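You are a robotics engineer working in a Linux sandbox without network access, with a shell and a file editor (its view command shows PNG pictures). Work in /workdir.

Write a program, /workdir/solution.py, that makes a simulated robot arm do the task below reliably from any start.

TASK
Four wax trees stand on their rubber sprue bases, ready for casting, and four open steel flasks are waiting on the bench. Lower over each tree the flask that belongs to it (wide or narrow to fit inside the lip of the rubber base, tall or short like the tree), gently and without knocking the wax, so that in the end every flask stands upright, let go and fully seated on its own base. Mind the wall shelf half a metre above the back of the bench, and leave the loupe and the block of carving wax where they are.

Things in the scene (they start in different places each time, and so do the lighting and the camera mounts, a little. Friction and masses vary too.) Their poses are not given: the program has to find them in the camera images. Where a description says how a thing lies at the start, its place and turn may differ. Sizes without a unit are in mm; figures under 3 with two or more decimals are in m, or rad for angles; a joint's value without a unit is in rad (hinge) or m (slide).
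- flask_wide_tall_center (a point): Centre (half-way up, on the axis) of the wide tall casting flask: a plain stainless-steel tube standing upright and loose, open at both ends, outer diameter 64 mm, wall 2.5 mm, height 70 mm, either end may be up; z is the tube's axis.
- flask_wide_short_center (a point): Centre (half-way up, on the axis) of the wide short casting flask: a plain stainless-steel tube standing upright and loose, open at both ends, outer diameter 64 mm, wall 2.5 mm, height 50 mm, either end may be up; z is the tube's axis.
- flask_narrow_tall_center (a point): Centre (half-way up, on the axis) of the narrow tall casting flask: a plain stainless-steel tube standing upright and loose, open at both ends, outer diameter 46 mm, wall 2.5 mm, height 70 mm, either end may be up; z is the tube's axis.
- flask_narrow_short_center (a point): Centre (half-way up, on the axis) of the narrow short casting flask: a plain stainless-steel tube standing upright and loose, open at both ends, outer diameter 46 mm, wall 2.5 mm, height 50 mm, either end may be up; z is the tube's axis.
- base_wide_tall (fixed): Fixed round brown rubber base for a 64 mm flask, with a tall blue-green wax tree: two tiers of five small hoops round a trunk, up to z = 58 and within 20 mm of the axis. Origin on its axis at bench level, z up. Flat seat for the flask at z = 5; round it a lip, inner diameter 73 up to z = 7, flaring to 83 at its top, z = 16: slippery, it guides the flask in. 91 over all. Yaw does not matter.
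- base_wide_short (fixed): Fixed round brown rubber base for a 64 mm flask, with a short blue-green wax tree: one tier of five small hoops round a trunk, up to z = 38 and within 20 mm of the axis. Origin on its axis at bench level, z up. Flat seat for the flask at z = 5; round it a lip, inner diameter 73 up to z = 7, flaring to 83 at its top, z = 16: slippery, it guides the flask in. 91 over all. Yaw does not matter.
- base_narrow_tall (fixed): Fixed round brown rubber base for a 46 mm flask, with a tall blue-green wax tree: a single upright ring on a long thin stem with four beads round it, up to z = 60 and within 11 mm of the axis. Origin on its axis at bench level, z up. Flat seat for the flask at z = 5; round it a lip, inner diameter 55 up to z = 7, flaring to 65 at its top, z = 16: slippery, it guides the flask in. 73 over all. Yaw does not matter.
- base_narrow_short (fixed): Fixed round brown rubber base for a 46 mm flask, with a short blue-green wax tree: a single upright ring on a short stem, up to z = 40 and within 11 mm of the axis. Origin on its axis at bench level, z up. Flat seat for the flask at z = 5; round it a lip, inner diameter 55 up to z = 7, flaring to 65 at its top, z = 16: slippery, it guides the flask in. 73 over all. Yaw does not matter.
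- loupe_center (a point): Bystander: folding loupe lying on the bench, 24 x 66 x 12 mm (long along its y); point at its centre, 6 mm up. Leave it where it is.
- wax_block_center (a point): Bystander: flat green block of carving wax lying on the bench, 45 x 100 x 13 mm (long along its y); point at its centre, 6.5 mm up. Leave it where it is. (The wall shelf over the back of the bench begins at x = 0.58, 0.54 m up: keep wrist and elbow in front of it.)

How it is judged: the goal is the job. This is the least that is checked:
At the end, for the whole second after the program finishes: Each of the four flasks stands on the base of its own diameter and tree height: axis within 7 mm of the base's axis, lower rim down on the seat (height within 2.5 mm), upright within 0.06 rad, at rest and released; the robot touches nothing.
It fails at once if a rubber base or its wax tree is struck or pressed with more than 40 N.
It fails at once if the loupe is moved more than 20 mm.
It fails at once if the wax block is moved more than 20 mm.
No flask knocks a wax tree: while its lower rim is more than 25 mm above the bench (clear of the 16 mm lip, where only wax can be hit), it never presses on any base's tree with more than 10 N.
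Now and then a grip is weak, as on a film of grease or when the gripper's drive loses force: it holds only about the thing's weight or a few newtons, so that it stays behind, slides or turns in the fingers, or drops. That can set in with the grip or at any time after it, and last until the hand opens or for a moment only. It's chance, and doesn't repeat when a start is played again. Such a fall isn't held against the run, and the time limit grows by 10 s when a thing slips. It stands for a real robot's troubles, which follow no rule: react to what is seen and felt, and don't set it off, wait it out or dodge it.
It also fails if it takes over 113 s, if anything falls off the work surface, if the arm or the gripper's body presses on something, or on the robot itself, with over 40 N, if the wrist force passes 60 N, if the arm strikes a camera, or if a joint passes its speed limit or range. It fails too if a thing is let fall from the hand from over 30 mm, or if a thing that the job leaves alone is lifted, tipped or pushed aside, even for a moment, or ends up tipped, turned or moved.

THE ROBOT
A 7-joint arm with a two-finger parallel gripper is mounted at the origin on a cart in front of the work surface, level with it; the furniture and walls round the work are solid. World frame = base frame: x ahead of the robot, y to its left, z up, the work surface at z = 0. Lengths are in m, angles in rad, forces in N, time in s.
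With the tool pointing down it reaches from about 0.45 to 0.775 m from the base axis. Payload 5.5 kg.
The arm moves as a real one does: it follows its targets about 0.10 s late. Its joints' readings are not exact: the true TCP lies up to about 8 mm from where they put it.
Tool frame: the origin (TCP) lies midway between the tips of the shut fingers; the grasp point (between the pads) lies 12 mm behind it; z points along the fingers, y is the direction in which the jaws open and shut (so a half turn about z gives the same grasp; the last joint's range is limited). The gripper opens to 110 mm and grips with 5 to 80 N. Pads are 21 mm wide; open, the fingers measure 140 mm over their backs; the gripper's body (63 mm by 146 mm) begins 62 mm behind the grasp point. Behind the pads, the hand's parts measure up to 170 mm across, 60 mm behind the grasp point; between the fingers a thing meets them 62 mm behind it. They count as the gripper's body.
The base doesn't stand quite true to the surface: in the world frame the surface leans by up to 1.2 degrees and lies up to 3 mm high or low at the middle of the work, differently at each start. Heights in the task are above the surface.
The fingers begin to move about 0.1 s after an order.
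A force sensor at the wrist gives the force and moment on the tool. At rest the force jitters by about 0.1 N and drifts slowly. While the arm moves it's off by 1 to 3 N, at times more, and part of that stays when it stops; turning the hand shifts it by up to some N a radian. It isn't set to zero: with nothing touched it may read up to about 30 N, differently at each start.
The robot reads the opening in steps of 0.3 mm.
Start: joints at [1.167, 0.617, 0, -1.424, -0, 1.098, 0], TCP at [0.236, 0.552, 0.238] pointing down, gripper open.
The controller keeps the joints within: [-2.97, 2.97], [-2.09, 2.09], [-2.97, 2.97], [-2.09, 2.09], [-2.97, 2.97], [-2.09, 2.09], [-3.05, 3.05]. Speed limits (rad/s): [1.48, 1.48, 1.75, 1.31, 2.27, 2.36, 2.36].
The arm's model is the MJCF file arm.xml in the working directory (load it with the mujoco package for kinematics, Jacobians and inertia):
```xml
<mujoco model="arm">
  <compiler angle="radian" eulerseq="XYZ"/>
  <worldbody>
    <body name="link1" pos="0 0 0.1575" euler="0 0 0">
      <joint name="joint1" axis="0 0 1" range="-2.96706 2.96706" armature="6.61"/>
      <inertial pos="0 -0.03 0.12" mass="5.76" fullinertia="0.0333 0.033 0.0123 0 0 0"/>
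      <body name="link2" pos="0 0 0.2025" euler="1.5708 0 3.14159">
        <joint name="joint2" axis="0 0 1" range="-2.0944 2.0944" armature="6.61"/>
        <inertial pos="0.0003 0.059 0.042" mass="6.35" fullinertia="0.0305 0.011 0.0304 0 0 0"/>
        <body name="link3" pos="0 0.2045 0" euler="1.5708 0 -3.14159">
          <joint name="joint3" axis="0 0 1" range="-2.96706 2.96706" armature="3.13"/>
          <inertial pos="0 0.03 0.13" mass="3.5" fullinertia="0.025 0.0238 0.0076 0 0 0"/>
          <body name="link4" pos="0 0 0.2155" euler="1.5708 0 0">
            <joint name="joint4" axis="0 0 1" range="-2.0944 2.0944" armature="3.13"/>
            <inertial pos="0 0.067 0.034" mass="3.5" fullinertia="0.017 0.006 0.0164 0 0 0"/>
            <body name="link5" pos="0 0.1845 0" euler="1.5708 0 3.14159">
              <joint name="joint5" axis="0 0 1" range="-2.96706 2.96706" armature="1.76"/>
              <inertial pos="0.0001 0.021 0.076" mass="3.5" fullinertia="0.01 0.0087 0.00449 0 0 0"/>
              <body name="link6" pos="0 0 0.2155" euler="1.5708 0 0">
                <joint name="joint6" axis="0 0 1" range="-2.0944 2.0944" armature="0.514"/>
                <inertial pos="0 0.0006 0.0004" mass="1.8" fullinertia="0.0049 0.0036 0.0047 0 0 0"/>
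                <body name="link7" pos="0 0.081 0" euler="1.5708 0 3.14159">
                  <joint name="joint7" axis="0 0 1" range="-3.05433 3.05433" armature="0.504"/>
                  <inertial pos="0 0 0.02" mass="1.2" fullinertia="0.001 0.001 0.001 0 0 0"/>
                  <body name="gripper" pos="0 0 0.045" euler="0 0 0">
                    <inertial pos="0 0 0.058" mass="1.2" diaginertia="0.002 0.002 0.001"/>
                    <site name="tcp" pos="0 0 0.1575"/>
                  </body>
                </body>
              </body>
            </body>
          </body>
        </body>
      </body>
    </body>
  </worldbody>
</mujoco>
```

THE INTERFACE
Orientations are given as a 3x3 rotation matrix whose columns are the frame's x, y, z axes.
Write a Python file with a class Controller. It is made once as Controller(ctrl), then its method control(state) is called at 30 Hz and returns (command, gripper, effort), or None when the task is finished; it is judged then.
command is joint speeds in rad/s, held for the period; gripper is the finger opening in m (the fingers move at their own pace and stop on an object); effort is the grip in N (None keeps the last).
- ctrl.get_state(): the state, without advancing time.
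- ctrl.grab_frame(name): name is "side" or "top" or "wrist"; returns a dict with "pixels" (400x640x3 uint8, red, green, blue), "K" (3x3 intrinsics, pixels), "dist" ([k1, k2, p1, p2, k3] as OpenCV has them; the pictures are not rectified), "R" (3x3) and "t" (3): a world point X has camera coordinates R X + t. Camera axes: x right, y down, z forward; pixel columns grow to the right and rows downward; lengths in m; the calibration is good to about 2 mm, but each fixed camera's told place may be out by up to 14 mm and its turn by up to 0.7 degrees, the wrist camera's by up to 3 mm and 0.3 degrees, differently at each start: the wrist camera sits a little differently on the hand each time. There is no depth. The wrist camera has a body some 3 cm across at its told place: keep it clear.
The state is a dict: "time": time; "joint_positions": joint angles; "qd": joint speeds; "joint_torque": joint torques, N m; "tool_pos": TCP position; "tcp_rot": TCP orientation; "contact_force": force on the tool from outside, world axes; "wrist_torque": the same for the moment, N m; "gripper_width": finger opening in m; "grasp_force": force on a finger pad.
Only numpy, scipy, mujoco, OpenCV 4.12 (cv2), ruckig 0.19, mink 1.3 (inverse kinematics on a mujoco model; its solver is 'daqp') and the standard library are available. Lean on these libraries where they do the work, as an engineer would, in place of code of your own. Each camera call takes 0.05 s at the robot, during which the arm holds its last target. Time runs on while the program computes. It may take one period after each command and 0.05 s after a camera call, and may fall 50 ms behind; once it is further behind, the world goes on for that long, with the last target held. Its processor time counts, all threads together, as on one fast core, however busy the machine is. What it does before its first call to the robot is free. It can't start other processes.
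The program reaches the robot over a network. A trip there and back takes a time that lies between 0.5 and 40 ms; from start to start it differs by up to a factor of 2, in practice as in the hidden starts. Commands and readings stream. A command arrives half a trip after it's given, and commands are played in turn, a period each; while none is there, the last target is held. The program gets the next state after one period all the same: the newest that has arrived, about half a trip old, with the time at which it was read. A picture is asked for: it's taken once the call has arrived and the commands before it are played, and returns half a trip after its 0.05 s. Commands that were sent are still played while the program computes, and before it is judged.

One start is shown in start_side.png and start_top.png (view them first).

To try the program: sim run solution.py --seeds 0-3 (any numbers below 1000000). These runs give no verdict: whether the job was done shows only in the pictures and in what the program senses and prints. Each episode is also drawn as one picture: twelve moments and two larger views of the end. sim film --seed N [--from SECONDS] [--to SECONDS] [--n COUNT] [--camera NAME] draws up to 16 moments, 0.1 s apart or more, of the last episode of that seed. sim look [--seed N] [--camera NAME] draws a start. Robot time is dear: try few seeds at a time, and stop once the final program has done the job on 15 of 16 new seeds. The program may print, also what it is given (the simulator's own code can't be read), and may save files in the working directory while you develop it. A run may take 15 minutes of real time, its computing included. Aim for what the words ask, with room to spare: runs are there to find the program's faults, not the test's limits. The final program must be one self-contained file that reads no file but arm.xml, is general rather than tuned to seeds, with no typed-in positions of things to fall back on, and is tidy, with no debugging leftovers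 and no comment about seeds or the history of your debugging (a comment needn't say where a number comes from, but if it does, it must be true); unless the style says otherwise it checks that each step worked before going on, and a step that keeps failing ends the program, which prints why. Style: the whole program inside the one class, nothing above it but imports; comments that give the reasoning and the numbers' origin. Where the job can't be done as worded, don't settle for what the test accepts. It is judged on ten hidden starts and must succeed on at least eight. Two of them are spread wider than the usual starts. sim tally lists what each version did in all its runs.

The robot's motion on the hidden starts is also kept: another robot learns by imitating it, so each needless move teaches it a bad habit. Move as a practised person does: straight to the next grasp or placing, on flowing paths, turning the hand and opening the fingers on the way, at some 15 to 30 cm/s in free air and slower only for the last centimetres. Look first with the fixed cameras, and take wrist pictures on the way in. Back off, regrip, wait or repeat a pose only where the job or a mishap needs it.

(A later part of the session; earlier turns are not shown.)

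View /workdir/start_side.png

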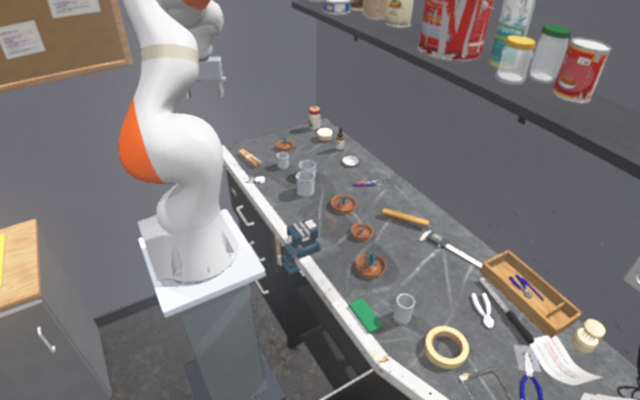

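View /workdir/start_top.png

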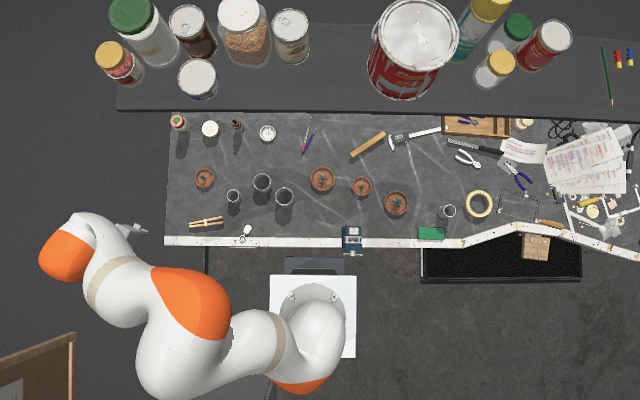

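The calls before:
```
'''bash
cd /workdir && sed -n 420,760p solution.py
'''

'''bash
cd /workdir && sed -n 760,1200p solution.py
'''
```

```text
        if not (yield from self._lower(goal[2], 0.012)):
            raise self.Failure(f"something is in the way of setting the {self._name(flask)} flask down")
        yield from self._release(flask, spot[2] + 0.11)
        self._put(flask, spot, known=False)

    # ---------------------------------------------------------------- choosing hand poses

    @staticmethod
    def _outward(point):
        """The yaw that puts the camera on the far side and the last joint mid-range."""
        return np.pi + np.arctan2(point[1], point[0])

    def _yaws(self, point, span):
        """Yaws within span degrees of outward, and their cost: turning, and using up the joint."""
        now = self.across.inp.target_position[2]
        yaws = now + np.radians(np.arange(-300, 301, 5))
        off = yaws - self._outward(point)
        keep = np.abs(off) < np.radians(span)
        return yaws[keep], (np.abs(yaws - now) + 0.5 * off ** 2)[keep]

    def _plan_yaw(self, flask, tcp, pitch):
        yaws, cost = self._yaws(tcp, 125)
        rots = self._turn(yaws, np.full_like(yaws, pitch))
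        return yaws[np.argmin(cost + self._crowding(flask, np.tile(tcp, (len(yaws), 1)), rots))]

    def _plan_grasp(self, flask, rim, axis):
        """Chooses yaw and pitch with the jaws across the tube.

        The hand tilts only for a flask that leans, lies, or stands too near the robot. A lying
        flask is gripped at about 45 degrees, so that it is upright at 45 degrees the other way.
        If there is no room for that, it is gripped from above, to be laid down somewhere else.
        """
        simple = axis[2] > 0.99 and np.hypot(*rim[:2]) > self.keep_out + 0.001
        if simple and np.hypot(*(rim - self.across.goal)[:2]) < 0.012:
            yaws, turning = np.array(self.across.inp.target_position[2:3]), np.zeros(1)
        else:
            yaws, turning = self._yaws(rim, 125 if simple else 175)
        pitches = np.zeros(1) if simple else np.radians(np.arange(-52.5, 53, 7.5))
        i, j, end = np.indices((len(yaws), len(pitches), 2 if axis[2] < 0.3 else 1)).reshape(3, -1)
        yaw, pitch = yaws[i], pitches[j]
        rots = self._turn(yaw, pitch)
        axes = np.where(end[:, None], -axis, axis)
        rims = rim - end[:, None] * self._length(flask) * axis
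        # On a lying tube the pads sit a little high, which keeps the tips off the bench.
        tcps = (rims - (self._depth(flask) - self.PAD) * axes + self.PAD * rots[:, :, 2]
                + 0.004 * (1 - axis[2]) * self.UP)
        down = np.einsum("nij,ni->nj", rots, -axes)
        tilt = np.arctan2(down[:, 0], down[:, 2])
        cost = (0.5 * turning[i] + self._crowding(flask, tcps, rots) + 60 * down[:, 1] ** 2
                + 1.5 * (np.abs(pitch) + np.abs(tilt) + (np.abs(tilt) > 0.3)) + 7 * (np.abs(tilt) > self.MAX_TILT))
        cost += self.CLASH * ((np.abs(tilt) > 1.75) | (np.abs(down[:, 1]) > 0.25))
        above = self._bench(rim) + 0.135
        # A flask that stands where it started is gripped even if the spheres, which are a little
        # larger than the hand, leave no gap.
        for k in np.argsort(cost)[:1 if simple and flask.tries == 1 else min((cost < self.CLASH).sum(), 150)]:
            if simple or self._reachable([(*tcps[k, :2], above, yaw[k], pitch[k]), (*tcps[k], yaw[k], pitch[k])]):
                return SimpleNamespace(tcp=tcps[k], yaw=yaw[k], pitch=pitch[k], tilt=tilt[k],
                                       rim=rots[k].T @ (rims[k] - tcps[k]))
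        raise self.Failure(f"the {self._name(flask)} flask lies where the hand can't grip it")

    def _plan_spot(self, flask, here, height):
        """Where and how to set a fallen flask down: a bare patch near here, among the start places."""
        held = self.held
        lying = abs(held.tilt) > self.MAX_TILT
        pitch = lying * np.copysign(np.pi / 2, held.tilt) - held.tilt
        middle = held.rim + self._length(flask) / 2 * np.array([np.sin(held.tilt), 0, np.cos(held.tilt)])
        xs, ys = (np.arange(low, high, 0.02) for low, high in zip(*self.area))
        spots = np.array([(x, y, 0) for x in xs for y in ys if 0.45 < np.hypot(x, y) < 0.72])
        spots[:, 2] = self._bench(spots.T)
        room = self._room(flask, spots)
        free = (room > 0.02 + 0.02 * lying) & (self._clutter_gap(spots) > flask.radius + 0.015 + 0.015 * lying)
        yaws, turning = (a[::3] for a in self._yaws(here, 175))
        i, j = (index.ravel() for index in np.meshgrid(np.flatnonzero(free), np.arange(len(yaws))))
        if len(i):
            rots = self._turn(yaws[j], np.full(len(j), pitch))
            tcps = spots[i] + (flask.radius if lying else self._length(flask) / 2) * self.UP - rots @ middle
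            stretch = np.linalg.norm((tcps - self.WRIST * rots[:, :, 2])[:, :2], axis=1)
            cost = (8 * np.linalg.norm((spots[i] - here)[:, :2], axis=1) + 0.7 * turning[j]
                    + 20 * np.maximum(stretch - 0.68, 0) + self._crowding(flask, tcps, rots))
            if lying:
                # Lying along the bench with space round it, it can be gripped from either end.
                cost += 4 * np.cos(yaws[j] - self._outward(here)) ** 2 + 40 * np.maximum(0.09 - room[i], 0)
            for k in np.argsort(cost)[:min((cost < self.CLASH).sum(), 200)]:
                if self._reachable([(*tcps[k, :2], height, yaws[j[k]], pitch), (*tcps[k], yaws[j[k]], pitch)]):
                    return spots[i[k]], tcps[k], yaws[j[k]], pitch
        raise self.Failure(f"there is no room to set the {self._name(flask)} flask down")

    def _obstacles(self, flask):
        """Everything known but this flask, as upright cylinders: centre, radius, height."""
        found = [(self._point(f), f.radius, self._length(f) + self.SEAT_Z) for f in self.flasks if f is not flask]
        for base in self.bases:
            found += [(self._point(base), base.radius + self.LIP_EXTRA, self.LIP_Z),
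                      (self._point(base), base.radius - self.TREE_GAP, self.TREE_Z)]
        return found

    def _room(self, flask, spots):
        """The gap to the nearest known thing that the flask would have, standing at each spot."""
        return np.min([np.linalg.norm((spots - centre)[:, :2], axis=1) - radius
                       for centre, radius, _ in self._obstacles(flask)], axis=0) - flask.radius

    def _clutter_gap(self, points):
        return self._sample(self.top, self.clutter, self._apparent(self.top, points.reshape(1, -1, 3))
                            ).reshape(points.shape[:-1])

    def _crowding(self, flask, tcps, rots):
        """Cost of each pose of the open hand and wrist, taken as spheres; over CLASH they touch."""
        half = flask.radius + self.PLAY
        spheres = [(*self.mount[1], 0.02), (0, 0, -0.17, 0.055), (0, 0, -self.WRIST, 0.085)]
        for s in (-1, 1):
            spheres += [(x, s * (half + 0.007), -0.007, 0.007) for x in (-0.005, 0.005)]
            spheres += [(0, s * (half + 0.009), -0.028, 0.011), (0, s * (half + 0.012), -0.05, 0.013)]
            spheres += [(0.02 * s, y, -0.085, 0.013) for y in (-0.072, -0.025, 0.025, 0.072)]
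        spheres = np.array(spheres)
        size = spheres[:, 3]
        points = tcps[:, None] + spheres[:, :3] @ rots.transpose(0, 2, 1)
        above = points[..., 2] - self._bench(points.T).T - size
        cost = self.CLASH * (above.min(1) < 0.002)
        for centre, radius, height in self._obstacles(flask):
            beside = np.linalg.norm((points - centre)[..., :2], axis=-1) - radius - size
            # Wanted: 15 mm beside a thing or 5 mm over it.
            gap = np.maximum(beside / 0.015, (above - height) / 0.005).min(1)
            cost = cost + 4 * np.clip(1 - gap, 0, 2) ** 2 + self.CLASH * (gap < 0)
        # The height of the other things on the bench is not known: the lower a part of the hand
        # is over one of them, the more it costs.
        over = np.array([self._clutter_gap(part) for part in points.transpose(1, 0, 2) * [1, 1, 0]]).T < size + 0.004
        return cost + (over * np.clip((0.12 - above) / 0.06, 0, 1)).max(1)

    def _reachable(self, poses):
        """Tries the way through poses (x, y, z, yaw, pitch) on the arm's model."""
        arm = mink.Configuration(self.model, self.arm.q)
        u, v, yaw, pitch = self.across.inp.current_position
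        last = np.array([u, v, self._height(), yaw, pitch])
        elbow, wrist = (arm.data.body(name).xpos for name in ("link4", "link6"))
        for x, y, z, yaw, pitch in poses:
            lean = self._lean(yaw, pitch)
            # 0.76 is near full stretch; beyond x = 0.68 the wrist comes close to the back wall.
            if not self.MIN_REACH < np.hypot(*(lean + (x, y))) < 0.76 or x + lean[0] > 0.68:
                return False
            goal = np.array([*self._unwarp((x, y), yaw, pitch), z, yaw, pitch])
            count = int(np.abs((goal - last) / [0.03, 0.03, 0.03, 0.15, 0.07]).max()) + 1
            for step in np.linspace(last, goal, count + 1)[1:]:
                # Each step takes 0.11 s at full speed, so the joints' speed limits are tried too.
                for _ in range(2):
                    self._track(arm, step, 0.07)
                forearm, edge = (wrist - elbow)[::2], self.SHELF - elbow[::2]
                gap = np.linalg.norm(edge - np.clip(edge @ forearm / (forearm @ forearm), 0, 1) * forearm)
                if self._off_track(arm) or gap < 0.085:
                    return False
            last = goal
        return True

    # ---------------------------------------------------------------- motion

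    # Two jerk-limited channels run side by side: "across" (x, y, yaw, pitch) and "upward" (z).
    # Either can be given a new target at any time, so lifts, carries and corrections blend.

    def _channel(self, size):
        inp = ruckig.InputParameter(size)
        inp.synchronization = ruckig.Synchronization.Phase
        return SimpleNamespace(inp=inp, out=ruckig.OutputParameter(size), plan=ruckig.Trajectory(size),
                               otg=ruckig.Ruckig(size, self.DT))

    def _aim_across(self, point, yaw, pitch=0.0, pace=1.0):
        # Yaw and pitch get 5 and 2.3 rad for each metre: the joints then keep within their limits.
        inp, scale = self.across.inp, pace * np.array([1, 1, 5, 2.3])
        inp.target_position = [*self._unwarp(point[:2], yaw, pitch), yaw, pitch]
        # The limits hold for each axis, so a long diagonal needs a lower one for the same speed.
        way = np.abs(np.subtract(inp.target_position, inp.current_position)[:2])
        speed = self.SPEED * (way.max() / np.hypot(*way) if way.max() > 0.1 else 1)
        inp.max_velocity, inp.max_acceleration, inp.max_jerk = (
            list(limit * scale) for limit in (speed, self.ACCEL, self.JERK))
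        self.across.goal = point

    def _aim_height(self, z, end_speed=0.0, speed=SPEED):
        inp = self.upward.inp
        inp.target_position, inp.target_velocity = [z], [end_speed]
        inp.max_velocity, inp.max_acceleration, inp.max_jerk = [speed], [self.ACCEL], [self.JERK]

    def _recoil(self):
        """Turns a descent round at once; the arm's own lag smooths the step in speed."""
        inp = self.upward.inp
        if inp.current_velocity[0] < 0:
            inp.current_velocity, inp.current_acceleration = [-inp.current_velocity[0]], [0.0]

    def _height(self):
        return self.upward.inp.current_position[0]

    def _force(self):
        return np.array(self.state["contact_force"])

    @staticmethod
    def _left(channel):
        """Seconds until the channel is at its target."""
        channel.otg.calculate(channel.inp, channel.plan)
        return channel.plan.duration

    def _until_within(self, seconds):
        while self._left(self.across) > seconds:
            yield

    def _arrive(self):
        while self._left(self.across) or self._left(self.upward):
            yield

    def _wait(self, seconds, until=lambda: False):
        end = self.state["time"] + seconds
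        while self.state["time"] < end and not until():
            yield

    @staticmethod
    def _turn(yaw, pitch):
        """The hand pointing down, turned by yaw and then tilted about the jaws' axis."""
        return Rotation.from_euler("ZXY", np.stack([yaw, np.full_like(yaw, np.pi), pitch], -1)).as_matrix()

    def _lean(self, yaw, pitch):
        """Where the wrist is, seen from above, relative to the TCP."""
        return -self.WRIST * np.sin(pitch) * np.array([np.cos(yaw), np.sin(yaw)])

    def _warp(self, uv, yaw, pitch):
        """Channel coordinates to x, y: straight lines are pushed out smoothly near keep_out."""
        lean = self._lean(yaw, pitch)
        r = np.hypot(*(uv + lean))
        beyond = np.logaddexp(0, (r - self.keep_out) / self.REACH_BLEND)
        return (uv + lean) / r * (self.keep_out + self.REACH_BLEND * beyond) - lean

    def _unwarp(self, xy, yaw, pitch):
        lean = self._lean(yaw, pitch)
        r = np.hypot(*(xy + lean))
        beyond = np.log(np.expm1(max(r - self.keep_out, 5e-4) / self.REACH_BLEND))
        return (xy + lean) / r * (self.keep_out + self.REACH_BLEND * beyond) - lean

    def _track(self, arm, pose, seconds):
        u, v, z, yaw, pitch = pose
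        xy = self._warp((u, v), yaw, pitch)
        # Just inside MIN_REACH the wrist stays out and the hand leans in, by 0.035 rad a centimetre.
        wrist = np.r_[xy + self._lean(yaw, pitch), 0]
        r = np.linalg.norm(wrist)
        short = 0.001 * np.logaddexp(0, (self.MIN_REACH - r) / 0.001)
        rot = mink.SO3.exp(np.cross(self.UP, wrist / r) * short / self.WRIST) @ mink.SO3.from_matrix(self._turn(yaw, pitch))
        self.reach_task.set_target(mink.SE3.from_rotation_and_translation(rot, np.r_[xy, z]))
        speed = mink.solve_ik(arm, [self.reach_task, self.elbow_task], seconds, "daqp",
                              damping=1e-6, limits=self.limits)
        arm.integrate_inplace(speed, seconds)
        return speed

    def _off_track(self, arm):
        error = self.reach_task.compute_error(arm)
        return np.linalg.norm(error[:3]) > 0.004 or np.linalg.norm(error[3:]) > 0.03

    def _advance(self):
        """Joint speeds for one period. The path waits if the joints can't keep up with it."""
        if not self.stalled:
            for channel in (self.across, self.upward):
                inp = channel.inp
                result = channel.otg.update(inp, channel.out)
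                channel.out.pass_to_input(inp)
                # Rounding errors left at the end would count as a move still to be made.
                if result == ruckig.Result.Finished and not any(inp.target_velocity):
                    inp.current_position = inp.target_position
                    inp.current_velocity = inp.current_acceleration = inp.target_velocity
        u, v, yaw, pitch = self.across.inp.current_position
        speed = self._track(self.arm, (u, v, self._height(), yaw, pitch), self.DT)
        self.stalled = self.stalled + 1 if self._off_track(self.arm) else 0
        if self.stalled * self.DT > 1.5:
            raise self.Failure("the next pose is out of the arm's reach")
        return speed

    # ---------------------------------------------------------------- the scene

    # One Kalman filter ties all pictures together. Its state holds the errors of the top and the
    # side camera (shift and turn, 6 each), the bench's plane (3), and for each thing x, y and the
    # height over the bench of the circle that is measured: a flask's rim or a base's lip.

    def _survey(self):
        self.top, side, wrist = (self._view(name) for name in ("top", "side", "wrist"))
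        self.top.slot, side.slot = 0, 6

        # The search covers the arm's reach on the bench. Real rings score 0.5 or more there, and
        # other things' edges up to 0.25 as a rim and 0.4 as a base.
        found = []
        for group, is_base, z in ((self.bases, True, self.EDGE_Z), (self.flasks, False, 0.06)):
            for radius in self.RADII:
                kind = dict(radius=radius, is_base=is_base)
                grid, score = self._ring_scores(self.top, SimpleNamespace(**kind), np.array([0.48, 0, z]),
                                                (0.24, 0.68), 0.002)
                for _ in range(2):
                    best = np.unravel_index(score.argmax(), score.shape)
                    if score[best] < 0.25:
                        raise self.Failure("the top camera doesn't show four bases and four flasks")
                    own = dict(tallness=0.0, lip=None) if is_base else dict(seated=False, known=True, tries=0)
                    group.append(SimpleNamespace(slot=15 + 3 * len(found), **kind, **own))
                    found.append(grid[best])
                    score[np.linalg.norm(grid - grid[best], axis=-1) < 0.05] = -1
        self.area = np.min(found, 0)[:2] - 0.02, np.max(found, 0)[:2] + 0.03
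        self._map_clutter(found)

        # The spreads are about 0.6 of the task's bounds. Flasks start half-way between tall and
        # short, and when one of a pair turns out taller its twin turns out shorter.
        self.mean = np.r_[np.zeros(15), np.ravel(found)]
        camera = [0.008] * 3 + [0.007] * 3
        self.cov = np.diag(np.square(2 * camera + [0.005, 0.013, 0.013]
                                     + 4 * [0.1, 0.1, 0] + 4 * [0.1, 0.1, 0.01]))
        for a, b in (self.flasks[:2], self.flasks[2:]):
            self.cov[a.slot + 2, b.slot + 2] = self.cov[b.slot + 2, a.slot + 2] = -0.99 * 0.01 ** 2
        for thing, point in zip(self.bases + self.flasks, found):
            self._note(self.top, thing, point, 0.004)

        # The two cameras can disagree by more than the spacing of the bases allows for matching
        # them one by one, so all four are first matched with one common shift.
        maps = [self._ring_scores(side, b, self._apparent(side, self._point(b)), (0.075, 0.075), 0.003)
                for b in self.bases]
        best = np.unravel_index(sum(score for _, score in maps).argmax(), maps[0][1].shape)
        for base, (grid, _) in zip(self.bases, maps):
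            self._note(side, base, grid[best], 0.015)
        for flask in self.flasks:
            self._note(side, flask, reach=0.03)
        for thing in self.bases + self.flasks:
            self._note(wrist, thing)
        nearest = min(np.hypot(*self._point(thing)[:2]) for thing in self.bases + self.flasks)
        self.keep_out = min(self.MIN_REACH, nearest - 0.02)

    def _map_clutter(self, found):
        """For each pixel of the top picture, the distance to anything bright or coloured."""
        top = self.top
        bench = np.median(self._sample(top, top.bright, np.array(found)[None] + [0.06, 0, 0]))
        # Scratches in the bench are less than 1.65 times as bright as it is.
        odd = np.uint8((top.bright > bench + 0.5) | (top.brown > 0.06) | (top.teal > 0.045))
        pixel = top.C[2] / top.K[0, 0]
        for thing, point in zip(self.bases + self.flasks, found):
            cv2.circle(odd, np.int32(self._pixels(top, point)), round(self._circle(thing) / pixel) + 4, 0, -1)
        self.clutter = pixel * cv2.distanceTransform(1 - odd, cv2.DIST_L2, 3)

    def _bench(self, point, x=None):
        x = self.mean if x is None else x
        return x[12] + x[13] * (point[0] - 0.5) + x[14] * point[1]

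    def _point(self, thing, x=None):
        p = (self.mean if x is None else x)[thing.slot:thing.slot + 3]
        return p + self._bench(p, x) * self.UP

    def _doubt(self, thing):
```

```text
    def _doubt(self, thing):
        return np.sqrt(self.cov.diagonal()[thing.slot:thing.slot + 2].max())

    def _apparent(self, view, points, x=None):
        """Where points seem to be by a fixed camera's told pose."""
        if view.slot is None:
            return points
        error = (self.mean if x is None else x)[view.slot:view.slot + 6]
        return points - error[:3] - np.cross(error[3:], points - view.C)

    def _note(self, view, thing, guess=None, reach=None):
        """Measures a thing in a picture, if enough of it shows, and updates the filter."""
        guess = self._apparent(view, self._point(thing)) if guess is None else guess
        seen = self._measure(view, thing, guess, reach or min(0.004 + 3 * self._doubt(thing), 0.035), 0.55)
        if seen is None:
            return
        if view.slot is None:
            # 3 mm for the joint readings and the mount. The distance comes from the circle's size,
            # which is less sure for a base's colour edge than for a rim.
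            ray = seen - view.C
            share = (0.5 if thing.is_base else 0.2) * np.linalg.norm(ray) / view.K[0, 0] / self._circle(thing)
            fits = self._fuse(lambda x: self._point(thing, x), seen,
                              0.003 ** 2 * np.eye(3) + share ** 2 * np.outer(ray, ray))
        else:
            fits = self._fuse(lambda x: self._pixels(view, self._apparent(view, self._point(thing, x), x)),
                              self._pixels(view, seen), 0.7 ** 2 * np.eye(2))
        # Once a flask has been set over a tree, the pairing for that diameter is settled.
        if fits and thing.is_base and view is not self.top and thing.lip is None and self._twin(thing).lip is None:
            self._weigh_tree(view, thing, seen)

    def _fuse(self, predict, measured, noise, gate=5):
        """One Kalman update; a measurement more than gate standard deviations off is dropped."""
        H = np.atleast_2d(approx_fprime(self.mean, predict, 1e-4))
        S = H @ self.cov @ H.T + noise
        error = measured - predict(self.mean)
        if error @ np.linalg.solve(S, error) > gate ** 2:
            return False
        gain = np.linalg.solve(S, H @ self.cov).T
        self.mean = self.mean + gain @ error
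        self.cov = self.cov - gain @ S @ gain.T
        return True

    def _put(self, flask, point, known=True):
        """Records where a flask that the hand has dealt with now is; the filter leaves it there."""
        xy = slice(flask.slot, flask.slot + 2)
        self.mean[xy], self.cov[xy], self.cov[:, xy] = point[:2], 0, 0
        flask.known = known

    def _twin(self, thing):
        group = self.bases if thing.is_base else self.flasks
        return next(t for t in group if t.radius == thing.radius and t is not thing)

    def _length(self, flask):
        taller = self.mean[flask.slot + 2] > self.mean[self._twin(flask).slot + 2]
        return self.TALL if taller else self.SHORT

    def _base_for(self, flask):
        short, tall = sorted((b for b in self.bases if b.radius == flask.radius), key=lambda b: b.tallness)
        return tall if self._length(flask) == self.TALL else short

    def _name(self, flask):
        width = "wide" if flask.radius == self.RADII[0] else "narrow"
        return f"{width} {'tall' if self._length(flask) == self.TALL else 'short'}"

    # ---------------------------------------------------------------- pictures

    def _view(self, name):
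        """A picture as log brightness and two colour shares, none of which shadows change much."""
        frame = self.ctrl.grab_frame(name)
        r, g, b = cv2.split(frame["pixels"].astype(np.float32))
        total = r + g + b + 20
        brown, teal = (r - g) / total, ((g + b) / 2 - r) / total
        R = np.array(frame["R"])
        # Most of any picture is grey, so the medians give the colour of the light.
        view = SimpleNamespace(K=np.array(frame["K"]), k1=frame["dist"][0], R=R, C=-R.T @ frame["t"], slot=None,
                               bright=np.log(total), brown=brown - np.median(brown[::8, ::8]),
                               teal=teal - np.median(teal[::8, ::8]))
        if name == "wrist":
            # The first picture is taken at rest; later ones then tell where the hand was for them.
            if self.mount is None:
                rot = np.array(self.state["tcp_rot"])
                self.mount = R @ rot, rot.T @ (view.C - self.state["tool_pos"])
            view.rot = R.T @ self.mount[0]
            view.pos = view.C - view.rot @ self.mount[1]
            view.width, view.held = self.state["gripper_width"], self.held
        return view

    def _look(self, target):
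        """A wrist picture: the target is noted now, the untouched things around it later."""
        view = self._view("wrist")
        if target.is_base or target.tries == 1:
            self._note(view, target)
        self.backlog = [(view, t) for t in self.bases + self.flasks if t is not target and (t.is_base or not t.tries)]
        return view

    @staticmethod
    def _pixels(view, points):
        """Projects points; these lenses have only the first radial term."""
        c = (points - view.C) @ view.R.T
        n = c[..., :2] / np.maximum(c[..., 2:], 1e-3)
        r2 = np.minimum(n[..., :1] ** 2 + n[..., 1:] ** 2, 4)
        return n * (1 + view.k1 * r2) * view.K.diagonal()[:2] + view.K[:2, 2]

    def _sample(self, view, image, points):
        return cv2.remap(image, self._pixels(view, points).astype(np.float32), None, cv2.INTER_LINEAR)

    def _hand_hulls(self, view):
        """Corners of the gripper's body and fingers, with 2 mm to spare."""
        half = view.width / 2
        boxes = [((-0.034, 0.034), (-0.088, 0.088), (-0.1, -0.072))]
        boxes += [((-0.013, 0.013), (s * (half - 0.002), s * (half + 0.018)), (-0.074, 0.002)) for s in (-1, 1)]
        return [view.pos + np.array(list(itertools.product(*box))) @ view.rot.T for box in boxes]

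    def _flask_hull(self, view, flask):
        top = self._apparent(view, self._point(flask))
        if view.slot is None and view.held and view.held.flask is flask:
            top = view.pos + view.rot @ view.held.rim
        angles = np.arange(12) * np.pi / 6
        ring = top + (flask.radius + 0.004) * np.c_[np.cos(angles), np.sin(angles), 0 * angles]
        return np.vstack([ring + self.SEAT_Z * self.UP, ring - self._length(flask) * self.UP])

    def _cover(self, view, hulls):
        mask = np.zeros(view.bright.shape, np.uint8)
        for hull in hulls:
            cv2.fillConvexPoly(mask, cv2.convexHull(np.int32(self._pixels(view, hull))), 1)
        return mask

    def _weigh_tree(self, view, base, lip):
        """Adds to the log odds that the base bears the tall tree, from how high the wax reaches."""
        ray = (lip - view.C) / np.linalg.norm(lip - view.C)
        slant = np.hypot(*ray[:2])
        if slant < 0.25:
            return
        right = np.cross(ray, self.UP) / slant
        up = np.cross(right, ray)
        half = round(1000 * (base.radius - self.TREE_GAP))
        # Seen from above, the far hoops or the ring's far side seem higher than the tree's top.
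        overhang = (0.022 if base.radius == self.RADII[0] else 0.006) * (1 - slant)
        u, v = np.arange(-2 * half, 2 * half + 1) / 1000, np.arange(0, 0.06 * slant + overhang, 0.001)
        patch = lip + v[:, None, None] * up + u[None, :, None] * right
        teal = self._sample(view, view.teal, patch)
        # From the side the wax is thinner than a pixel and only tints what lies behind it.
        thin = cv2.morphologyEx(teal, cv2.MORPH_TOPHAT, np.ones((1, 2 * half + 1), np.uint8))
        wax = np.minimum(thin, teal) > 0.04 if view.slot is None else thin > 0.014
        rows = np.flatnonzero(wax[:, half + half // 3:-half - half // 3].any(1))
        if len(rows) < 8:
            return
        height = self.LIP_Z + (v[rows[-1]] - overhang) / slant
        # Trees read about 42 or 62 mm. A low reading counts only if nothing hides the top.
        excess = np.clip(height - 0.051, -0.01, 0.01)
        if excess < 0:
            hulls = [self._flask_hull(view, f) for f in self.flasks]
            hulls = [h for h in hulls if np.linalg.norm(h.mean(0) - view.C) < np.linalg.norm(lip - view.C)]
            cover = self._cover(view, hulls + (self._hand_hulls(view) if view.slot is None else []))
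            if self._sample(view, 1 - cover, patch[rows[-1]:, 2 * half][None, :round(20 * slant)]).min() == 0:
                return
        pixel = np.linalg.norm(lip - view.C) / view.K[0, 0]
        doubt = (0.001 + 0.005 * (1 - slant) + pixel) / slant
        base.tallness += excess * 0.02 / doubt ** 2

    # ---------------------------------------------------------------- circles: rims and lips

    # A flask's body is as grey as the bench, but its rim faces the light and shows as a bright
    # line, even in shadow. A base shows as the edge of a brown patch.

    def _circle(self, thing):
        return thing.radius + (self.LIP_EXTRA if thing.is_base else -self.WALL / 2)

    @staticmethod
    def _spokes(view, centre, axes, count):
        """Directions round a circle, and the length that one pixel covers along each."""
        angles = np.arange(count) * 2 * np.pi / count
        spokes = np.outer(np.cos(angles), axes[:, 0]) + np.outer(np.sin(angles), axes[:, 1])
        ray = centre - view.C
        slant = (spokes @ ray) / max(abs(axes[:, 2] @ ray), 0.2 * np.linalg.norm(ray))
        return spokes, (view.R[2] @ ray) / view.K[0, 0] * np.hypot(1, slant)

    def _measure(self, view, thing, guess, reach, share, depth_doubt=0.008):
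        """Centre of a level rim or lip within reach of guess, if that share of its outline shows."""
        u, v = self._pixels(view, guess)
        if not (0 < u < view.bright.shape[1] and 0 < v < view.bright.shape[0]):
            return None
        # Only the wrist camera is near enough to tell the height from the circle's size.
        close, ray = view.slot is None, guess - view.C
        slides = (0, -0.01, 0.01) if close and not thing.is_base else (0,)
        grid, score = max((self._ring_scores(view, thing, guess + ray * dz / ray[2], (reach, reach),
                                             0.001 if close else 0.0015) for dz in slides),
                          key=lambda found: found[1].max())
        centre = grid[np.unravel_index(score.argmax(), score.shape)]
        centre, _, seen = self._fit(view, thing, centre, np.eye(3), depth_doubt if close else 1e-4)
        return centre if seen >= share else None

    def _ring_scores(self, view, thing, centre, reach, step):
        """For a level grid of centres, the share of the thing's circle that shows round each."""
        radius = self._circle(thing)
        spokes, pixel = self._spokes(view, centre, np.eye(3), 32)
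        gaps = np.maximum(1.5 * pixel, 0.003)
        pad = int((radius + gaps.max()) / step) + 2
        nx, ny = int(reach[0] / step), int(reach[1] / step)
        i, j = np.mgrid[-nx - pad:nx + pad + 1, -ny - pad:ny + pad + 1]
        grid = centre + step * np.stack([i, j, 0 * i], -1)
        image = self._sample(view, view.brown if thing.is_base else view.bright, grid)
        if thing.is_base:
            image = np.clip((image - 0.025) / 0.06, 0, 1)

        def shifted(offset):
            di, dj = pad + np.rint(offset[:2] / step).astype(int)
            return image[di:di + 2 * nx + 1, dj:dj + 2 * ny + 1]

        score = 0
        for spoke, gap in zip(spokes, gaps):
            inner, outer = shifted((radius - gap) * spoke), shifted((radius + gap) * spoke)
            if thing.is_base:
                score = score + np.minimum(inner, shifted(0.7 * radius * spoke)) - outer
            else:
                # In shadow a rim is about 12 % brighter than the wall beside it.
                score = score + np.clip((shifted(radius * spoke) - np.maximum(inner, outer)) / 0.12, -0.5, 1)
        return grid[pad:-pad, pad:-pad], score / len(spokes)

    def _outline(self, view, thing, centre, axes, reach):
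        """Points of the circle, found to a fraction of a pixel along 96 spokes."""
        spokes, pixel = self._spokes(view, centre, axes, 96)
        ring = centre + self._circle(thing) * spokes
        if thing.is_base:
            # On the near side the outline is the base's foot rather than its lip.
            foot = ring - self.EDGE_Z * self.UP - self.FOOT_INSET * spokes - view.C
            foot = view.C + foot * (centre[2] - view.C[2]) / foot[:, 2:]
            ring = ring + np.maximum(((foot - ring) * spokes).sum(1, keepdims=True), 0) * spokes
        step = pixel / 3
        span = int(max(reach / np.median(step), 5))
        half = self.WALL / 2 / np.median(step)
        inner, outer = round(max(half - 1.5, 0)), round(max(half + 2, 4))
        pad = outer + 5
        offsets = np.arange(-span - pad, span + pad + 1) * step[:, None]
        profile = self._sample(view, view.brown if thing.is_base else view.bright,
                               ring[:, None] + offsets[..., None] * spokes[:, None])

        def at(k):
            return profile[:, pad + k:pad + k + 2 * span + 1]

        if thing.is_base:
            response, clear = at(-3) + at(-2) - at(2) - at(3), at(-5) - at(5) > 0.04
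        else:
            # The weaker of the rim's two edges leads, or the dark band below it would win.
            rise, fall = at(-inner) - at(-outer), at(inner) - at(outer)
            clear = np.minimum(rise, fall) > 0.025
            rise, fall = np.arcsinh(rise / 0.04), np.arcsinh(fall / 0.04)
            response = np.minimum(rise, fall) + 0.25 * (rise + fall)
        peak = response.argmax(1)
        rows = np.flatnonzero(clear[np.arange(len(peak)), peak] & (peak > 0) & (peak < 2 * span))
        a, b, c = (response[rows, peak[rows] + k] for k in (-1, 0, 1))
        shift = (peak[rows] - span + (a - c) / (2 * (a - 2 * b + c) - 1e-9)) * step[rows]
        return ring[rows] + shift[:, None] * spokes[rows], pixel[rows]

    def _fit(self, view, thing, centre, axes, depth_doubt, hinged=False):
        """Fits a circle's centre and, if hinged, its turn about the y of axes.

        Returns both, and the share of the outline that lies within a pixel of the fit.
        """
        radius, p = self._circle(thing), np.r_[centre, 0.0]

        def turned(angle):
            return cv2.Rodrigues(angle * axes[:, 1])[0] @ axes if hinged else axes

        def miss(rays, c, normal, r):
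            scale = ((c - view.C) @ normal) / (rays @ normal)
            return (np.linalg.norm(view.C + rays * scale[:, None] - c, axis=1) - r) / scale

        def residuals(p, rays, pixel):
            normal = turned(p[3])[:, 2]
            error = miss(rays, p[:3], normal, radius)
            if thing.is_base:
                error = np.minimum(error, miss(rays, p[:3] - self.EDGE_Z * normal, normal, radius - self.FOOT_INSET))
            # Cauchy's loss on the points, so that strays don't pull; the two priors stay quadratic.
            error = np.sign(error) * np.sqrt(np.log1p((error / (0.4 * pixel)) ** 2))
            return np.r_[error, (p[:3] - centre) @ normal / depth_doubt, p[3] / 0.3]

        for reach in (0.004, 0.002):
            points, pixel = self._outline(view, thing, p[:3], turned(p[3]), reach)
            if len(points) < 15:
                return centre, 0.0, 0.0
            result = least_squares(residuals, p, args=(points - view.C, pixel),
                                   x_scale=[1e-3, 1e-3, 1e-3, 0.03], ftol=1e-3, max_nfev=12)
            p = result.x
        return p[:3], p[3], (result.fun[:-2] ** 2 < np.log1p(2.5 ** 2)).sum() / 96

    # ---------------------------------------------------------------- the flask in the hand

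    def _held_rim(self, view, hinged):
        held = self.held
        axes = view.rot @ Rotation.from_euler("y", held.tilt).as_matrix()
        rim, turn, seen = self._fit(view, held.flask, view.pos + view.rot @ held.rim, axes, 0.01, hinged)
        return view.rot.T @ (rim - view.pos), turn, seen

    def _calibrate_hold(self, view):
        """Notes how the camera sees the flask just gripped, which is known to be upright."""
        held = self.held
        rim = self._measure(view, held.flask, view.pos + view.rot @ held.rim, 0.006, 0.3)
        held.certain = rim is not None
        if held.certain:
            held.rim = view.rot.T @ (rim - view.pos)
            held.bias = self._held_rim(view, True)[1]
            self._check_length(view, rim)

    def _check_length(self, view, rim):
        """Settles tall or short by where the held flask's near wall ends."""
        flask = self.held.flask
        angles = np.radians(np.arange(-50, 51, 4))
        wall = rim + flask.radius * np.c_[-np.cos(angles), np.sin(angles)] @ view.rot[:, :2].T
        edges = {}
        for length in (self.SHORT, self.TALL):
            down = length + np.arange(-0.009, 0.0045, 0.0015)
            steps = np.diff(self._sample(view, view.bright, wall[:, None] - down[:, None] * self.UP))
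            edges[length] = np.percentile(np.abs(steps).max(1), 30)
        # The end and its dark band gave steps of 0.06 and more, bare wall or bench 0.025 at most.
        length, other = sorted(edges, key=edges.get, reverse=True)
        if edges[length] > max(0.04, 2.5 * edges[other]):
            self._fuse(lambda x: x[[flask.slot + 2]], np.array([length]), 0.0003 ** 2 * np.eye(1), np.inf)

    def _still_in_place(self, view):
        """Whether the flask sits as it was gripped, within about what the fit can tell."""
        held = self.held
        if not held.certain:
            return False
        rim, turn, seen = self._held_rim(view, True)
        held.certain = seen > 0.3 and np.linalg.norm(rim - held.rim) < 0.002 and abs(turn - held.bias) < 0.06
        return held.certain

    def _find_in_hand(self, view):
        """Finds a flask that may have slid or turned between the pads by matching the whole tube."""
        held, half = self.held, self._length(self.held.flask) / 2
        view.edges = self._edge_maps(view, self._cover(view, self._hand_hulls(view)[:1]))
        x, z, tilt = np.meshgrid(np.arange(-0.012, 0.013, 0.003), np.arange(-0.042, 0.003, 0.003),
                                 held.tilt + np.arange(-0.48, 0.49, 0.06))
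        down = np.c_[np.sin(tilt.ravel()), np.zeros(x.size), np.cos(tilt.ravel())]
        centres = np.c_[x.ravel() + held.rim[0], np.full(x.size, held.rim[1]), z.ravel()] + half * down
        poses = np.c_[view.pos + centres @ view.rot.T, down @ view.rot.T]
        poses = poses[np.argsort(-self._tube_scores(view, held.flask, poses, 1))[:20]]
        poses, score = self._polish([view], held.flask, poses, resting=False)
        centre, down = view.rot.T @ (poses[0, :3] - view.pos), view.rot.T @ poses[0, 3:]
        if score < 0.15:
            raise self.Failure(f"the {self._name(held.flask)} flask can't be made out in the hand")
        held.rim, held.tilt = centre - half * down, np.arctan2(down[0], down[2])
        rim, _, seen = self._held_rim(view, False)
        if seen > 0.4 and np.linalg.norm(rim - held.rim) < 0.003:
            held.rim = rim

    # ---------------------------------------------------------------- whole tubes in any pose

    # A pose is a row of centre and axis. It scores by the length of the tube's visible edges that
    # lies on picture edges of the same direction; 1 is both edges of a whole rim.

    def _edge_maps(self, view, cover):
        """A map for each edge direction and one of non-steel colour, stacked, in three tolerances."""
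        image = cv2.GaussianBlur(np.dstack([view.bright, 3 * view.brown]), (0, 0), 0.7)
        gx, gy = (cv2.Sobel(image, cv2.CV_32F, i, 1 - i, scale=1 / 8) for i in (1, 0))
        xx, yy, xy = (cv2.GaussianBlur(m.sum(2), (0, 0), 0.8) for m in (gx * gx, gy * gy, gx * gy))
        energy = xx + yy + 1e-9
        # Strength saturates early, so that a flask in shadow counts almost like a lit one.
        strength = energy / (energy + 0.015 ** 2) * (0.75 + 0.25 / (1 + 0.06 / np.sqrt(energy)))
        # Taking 0.3 off makes an expected edge that is missing count against a pose.
        layers = [strength * np.maximum(((xx - yy) * np.cos(a) + 2 * xy * np.sin(a)) / energy, 0) ** 3 - 0.3
                  for a in np.float32(np.arange(self.TURNS) * 2 * np.pi / self.TURNS)]
        layers = np.float32([*layers, np.clip(np.maximum(view.brown, view.teal) / 0.04 - 0.6, 0, 1)])
        layers = np.pad(layers * (1 - cover), ((0, 0), (40, 40), (40, 40)))
        edges = np.vstack(layers[:-1])
        return [cv2.GaussianBlur(np.vstack([cv2.dilate(edges, np.ones((size, size), np.uint8)), layers[-1]]),
                                 (0, 0), 0.4 * size) for size in (5, 3, 1)]

    def _tube_points(self, view, flask, poses, count):
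        """Where to sample the stacked edge maps for each pose, and with what weights."""
        radius, end, bore = flask.radius, self._length(flask) / 2, flask.radius - self.WALL
        centres, axes = poses[:, :3], poses[:, 3:]
        along = ((view.C - centres) * axes).sum(1, keepdims=True)
        axes, along = np.where(along < 0, -axes, axes), np.abs(along)
        front = view.C - centres - along * axes
        distance = np.linalg.norm(front, axis=1, keepdims=True) + 1e-9
        front = front / distance
        side = np.cross(axes, front)

        # Half angles of what shows: the outer wall, the rest of the near end, and the far end
        # as seen through the bore.
        limb = np.arccos(np.minimum(radius / distance, 1))
        back = (np.pi - limb) * (along > end)
        k = 2 * end / (along + end)
        cosine = (bore ** 2 * (2 - k) - k * distance ** 2) / (2 * (1 - k) * bore * distance)
        through = (np.pi - np.arccos(np.clip(cosine, -1, 1))) * (along > end)
        facing = np.clip((along - end) / distance, 0, 1)
        # Each curve: middle angle, half angle, radius, middle height, half height, weight.
        edges = [(0, limb, radius, end, 0, 1), (np.pi, back, radius, end, 0, 1),
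                 (0, limb * facing, bore, end, 0, 1), (np.pi, back, bore, end, 0, 1),
                 (0, limb, radius, -end, 0, 1), (np.pi, through, bore, -end, 0, 1),
                 (limb, 0, radius, 0, end * (limb > 0), 1), (-limb, 0, radius, 0, end * (limb > 0), 1),
                 (0, 0.8 * limb, radius, end - self.BAND, 0, 0.7), (0, 0.8 * limb, radius, self.BAND - end, 0, 0.7)]
        steel = [(0, 0.8 * limb, radius, 0.4 * end, 0, -2), (0, 0.8 * limb, radius, -0.4 * end, 0, -2),
                 (0, np.pi * (along > end), radius - self.WALL / 2, end, 0, -1)]
        angle, sweep, r, height, rise, weight = (np.stack([value + 0 * limb for value in column], 1)
                                                 for column in zip(*edges, *steel))
        t = np.linspace(-1, 1, 2 * count + 1)
        angle, height = (angle + sweep * t)[..., None], (height + rise * t)[..., None]
        centres, axes, front, side = (a[:, None, None] for a in (centres, axes, front, side))
        uv = self._pixels(view, centres + height * axes + r[..., None] * (np.cos(angle) * front + np.sin(angle) * side))

        run, uv = np.diff(uv[:, :, ::2], axis=2), uv[:, :, 1::2]
        pixel = np.hypot(distance, along)[..., None] / view.K[0, 0]
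        weight = weight * np.hypot(run[..., 0], run[..., 1]) * pixel / (4 * np.pi * radius)
        layer = np.rint(np.arctan2(run[..., 0], -run[..., 1]) * self.TURNS / np.pi).astype(int) % self.TURNS
        layer[:, len(edges):] = self.TURNS
        rows, columns = view.bright.shape
        uv = np.clip(uv, -20, (columns + 20, rows + 20)) + 40
        uv[..., 1] += (rows + 80) * layer
        return np.float32(uv.reshape(len(uv), -1, 2)), np.float32(weight.reshape(len(uv), -1))

    def _tube_scores(self, view, flask, poses, level):
        uv, weight = self._tube_points(view, flask, poses, 8)
        return (cv2.remap(view.edges[level], uv, None, cv2.INTER_LINEAR) * weight).sum(1)

    def _lowest(self, flask, poses):
        """Height of the tube's lowest point over the bench."""
        return (poses[:, 2] - self._bench(poses.T) - self._length(flask) / 2 * np.abs(poses[:, 5])
                - flask.radius * np.hypot(poses[:, 3], poses[:, 4]))

    def _unlikely(self, flask, poses):
        """A fallen flask rests on the bench or a lip, and can lean only against something.

        Far under the shelf it could not be fetched, and the jars and dishes there look alike.
        """
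        leaning = np.clip(np.hypot(poses[:, 3], poses[:, 4]) / 0.15, 0, 1) * np.clip(np.abs(poses[:, 5]) / 0.2, 0, 1)
        alone = self._room(flask, poses[:, :3]) > 0.015
        afloat = np.maximum(np.abs(self._lowest(flask, poses) - 0.008) - 0.01, 0)
        return leaning * (0.03 + 0.12 * alone) + 15 * afloat + (poses[:, 0] > self.SHELF[0] + 0.07)

    def _tube_candidates(self, view, flask, near, reach):
        """The best poses of a coarse search: leans 15 degrees apart, on tiles of 25 mm.

        Within a tile the tube's outline hardly changes, so it is only shifted in the picture.
        """
        axes = [self.UP[None]]
        for lean in np.radians([15, 30, 45, 60, 75, 90]):
            count = round(24 * np.sin(lean) ** 0.8)
            a = np.arange(count // 2 if lean > 1.5 else count) * 2 * np.pi / count
```

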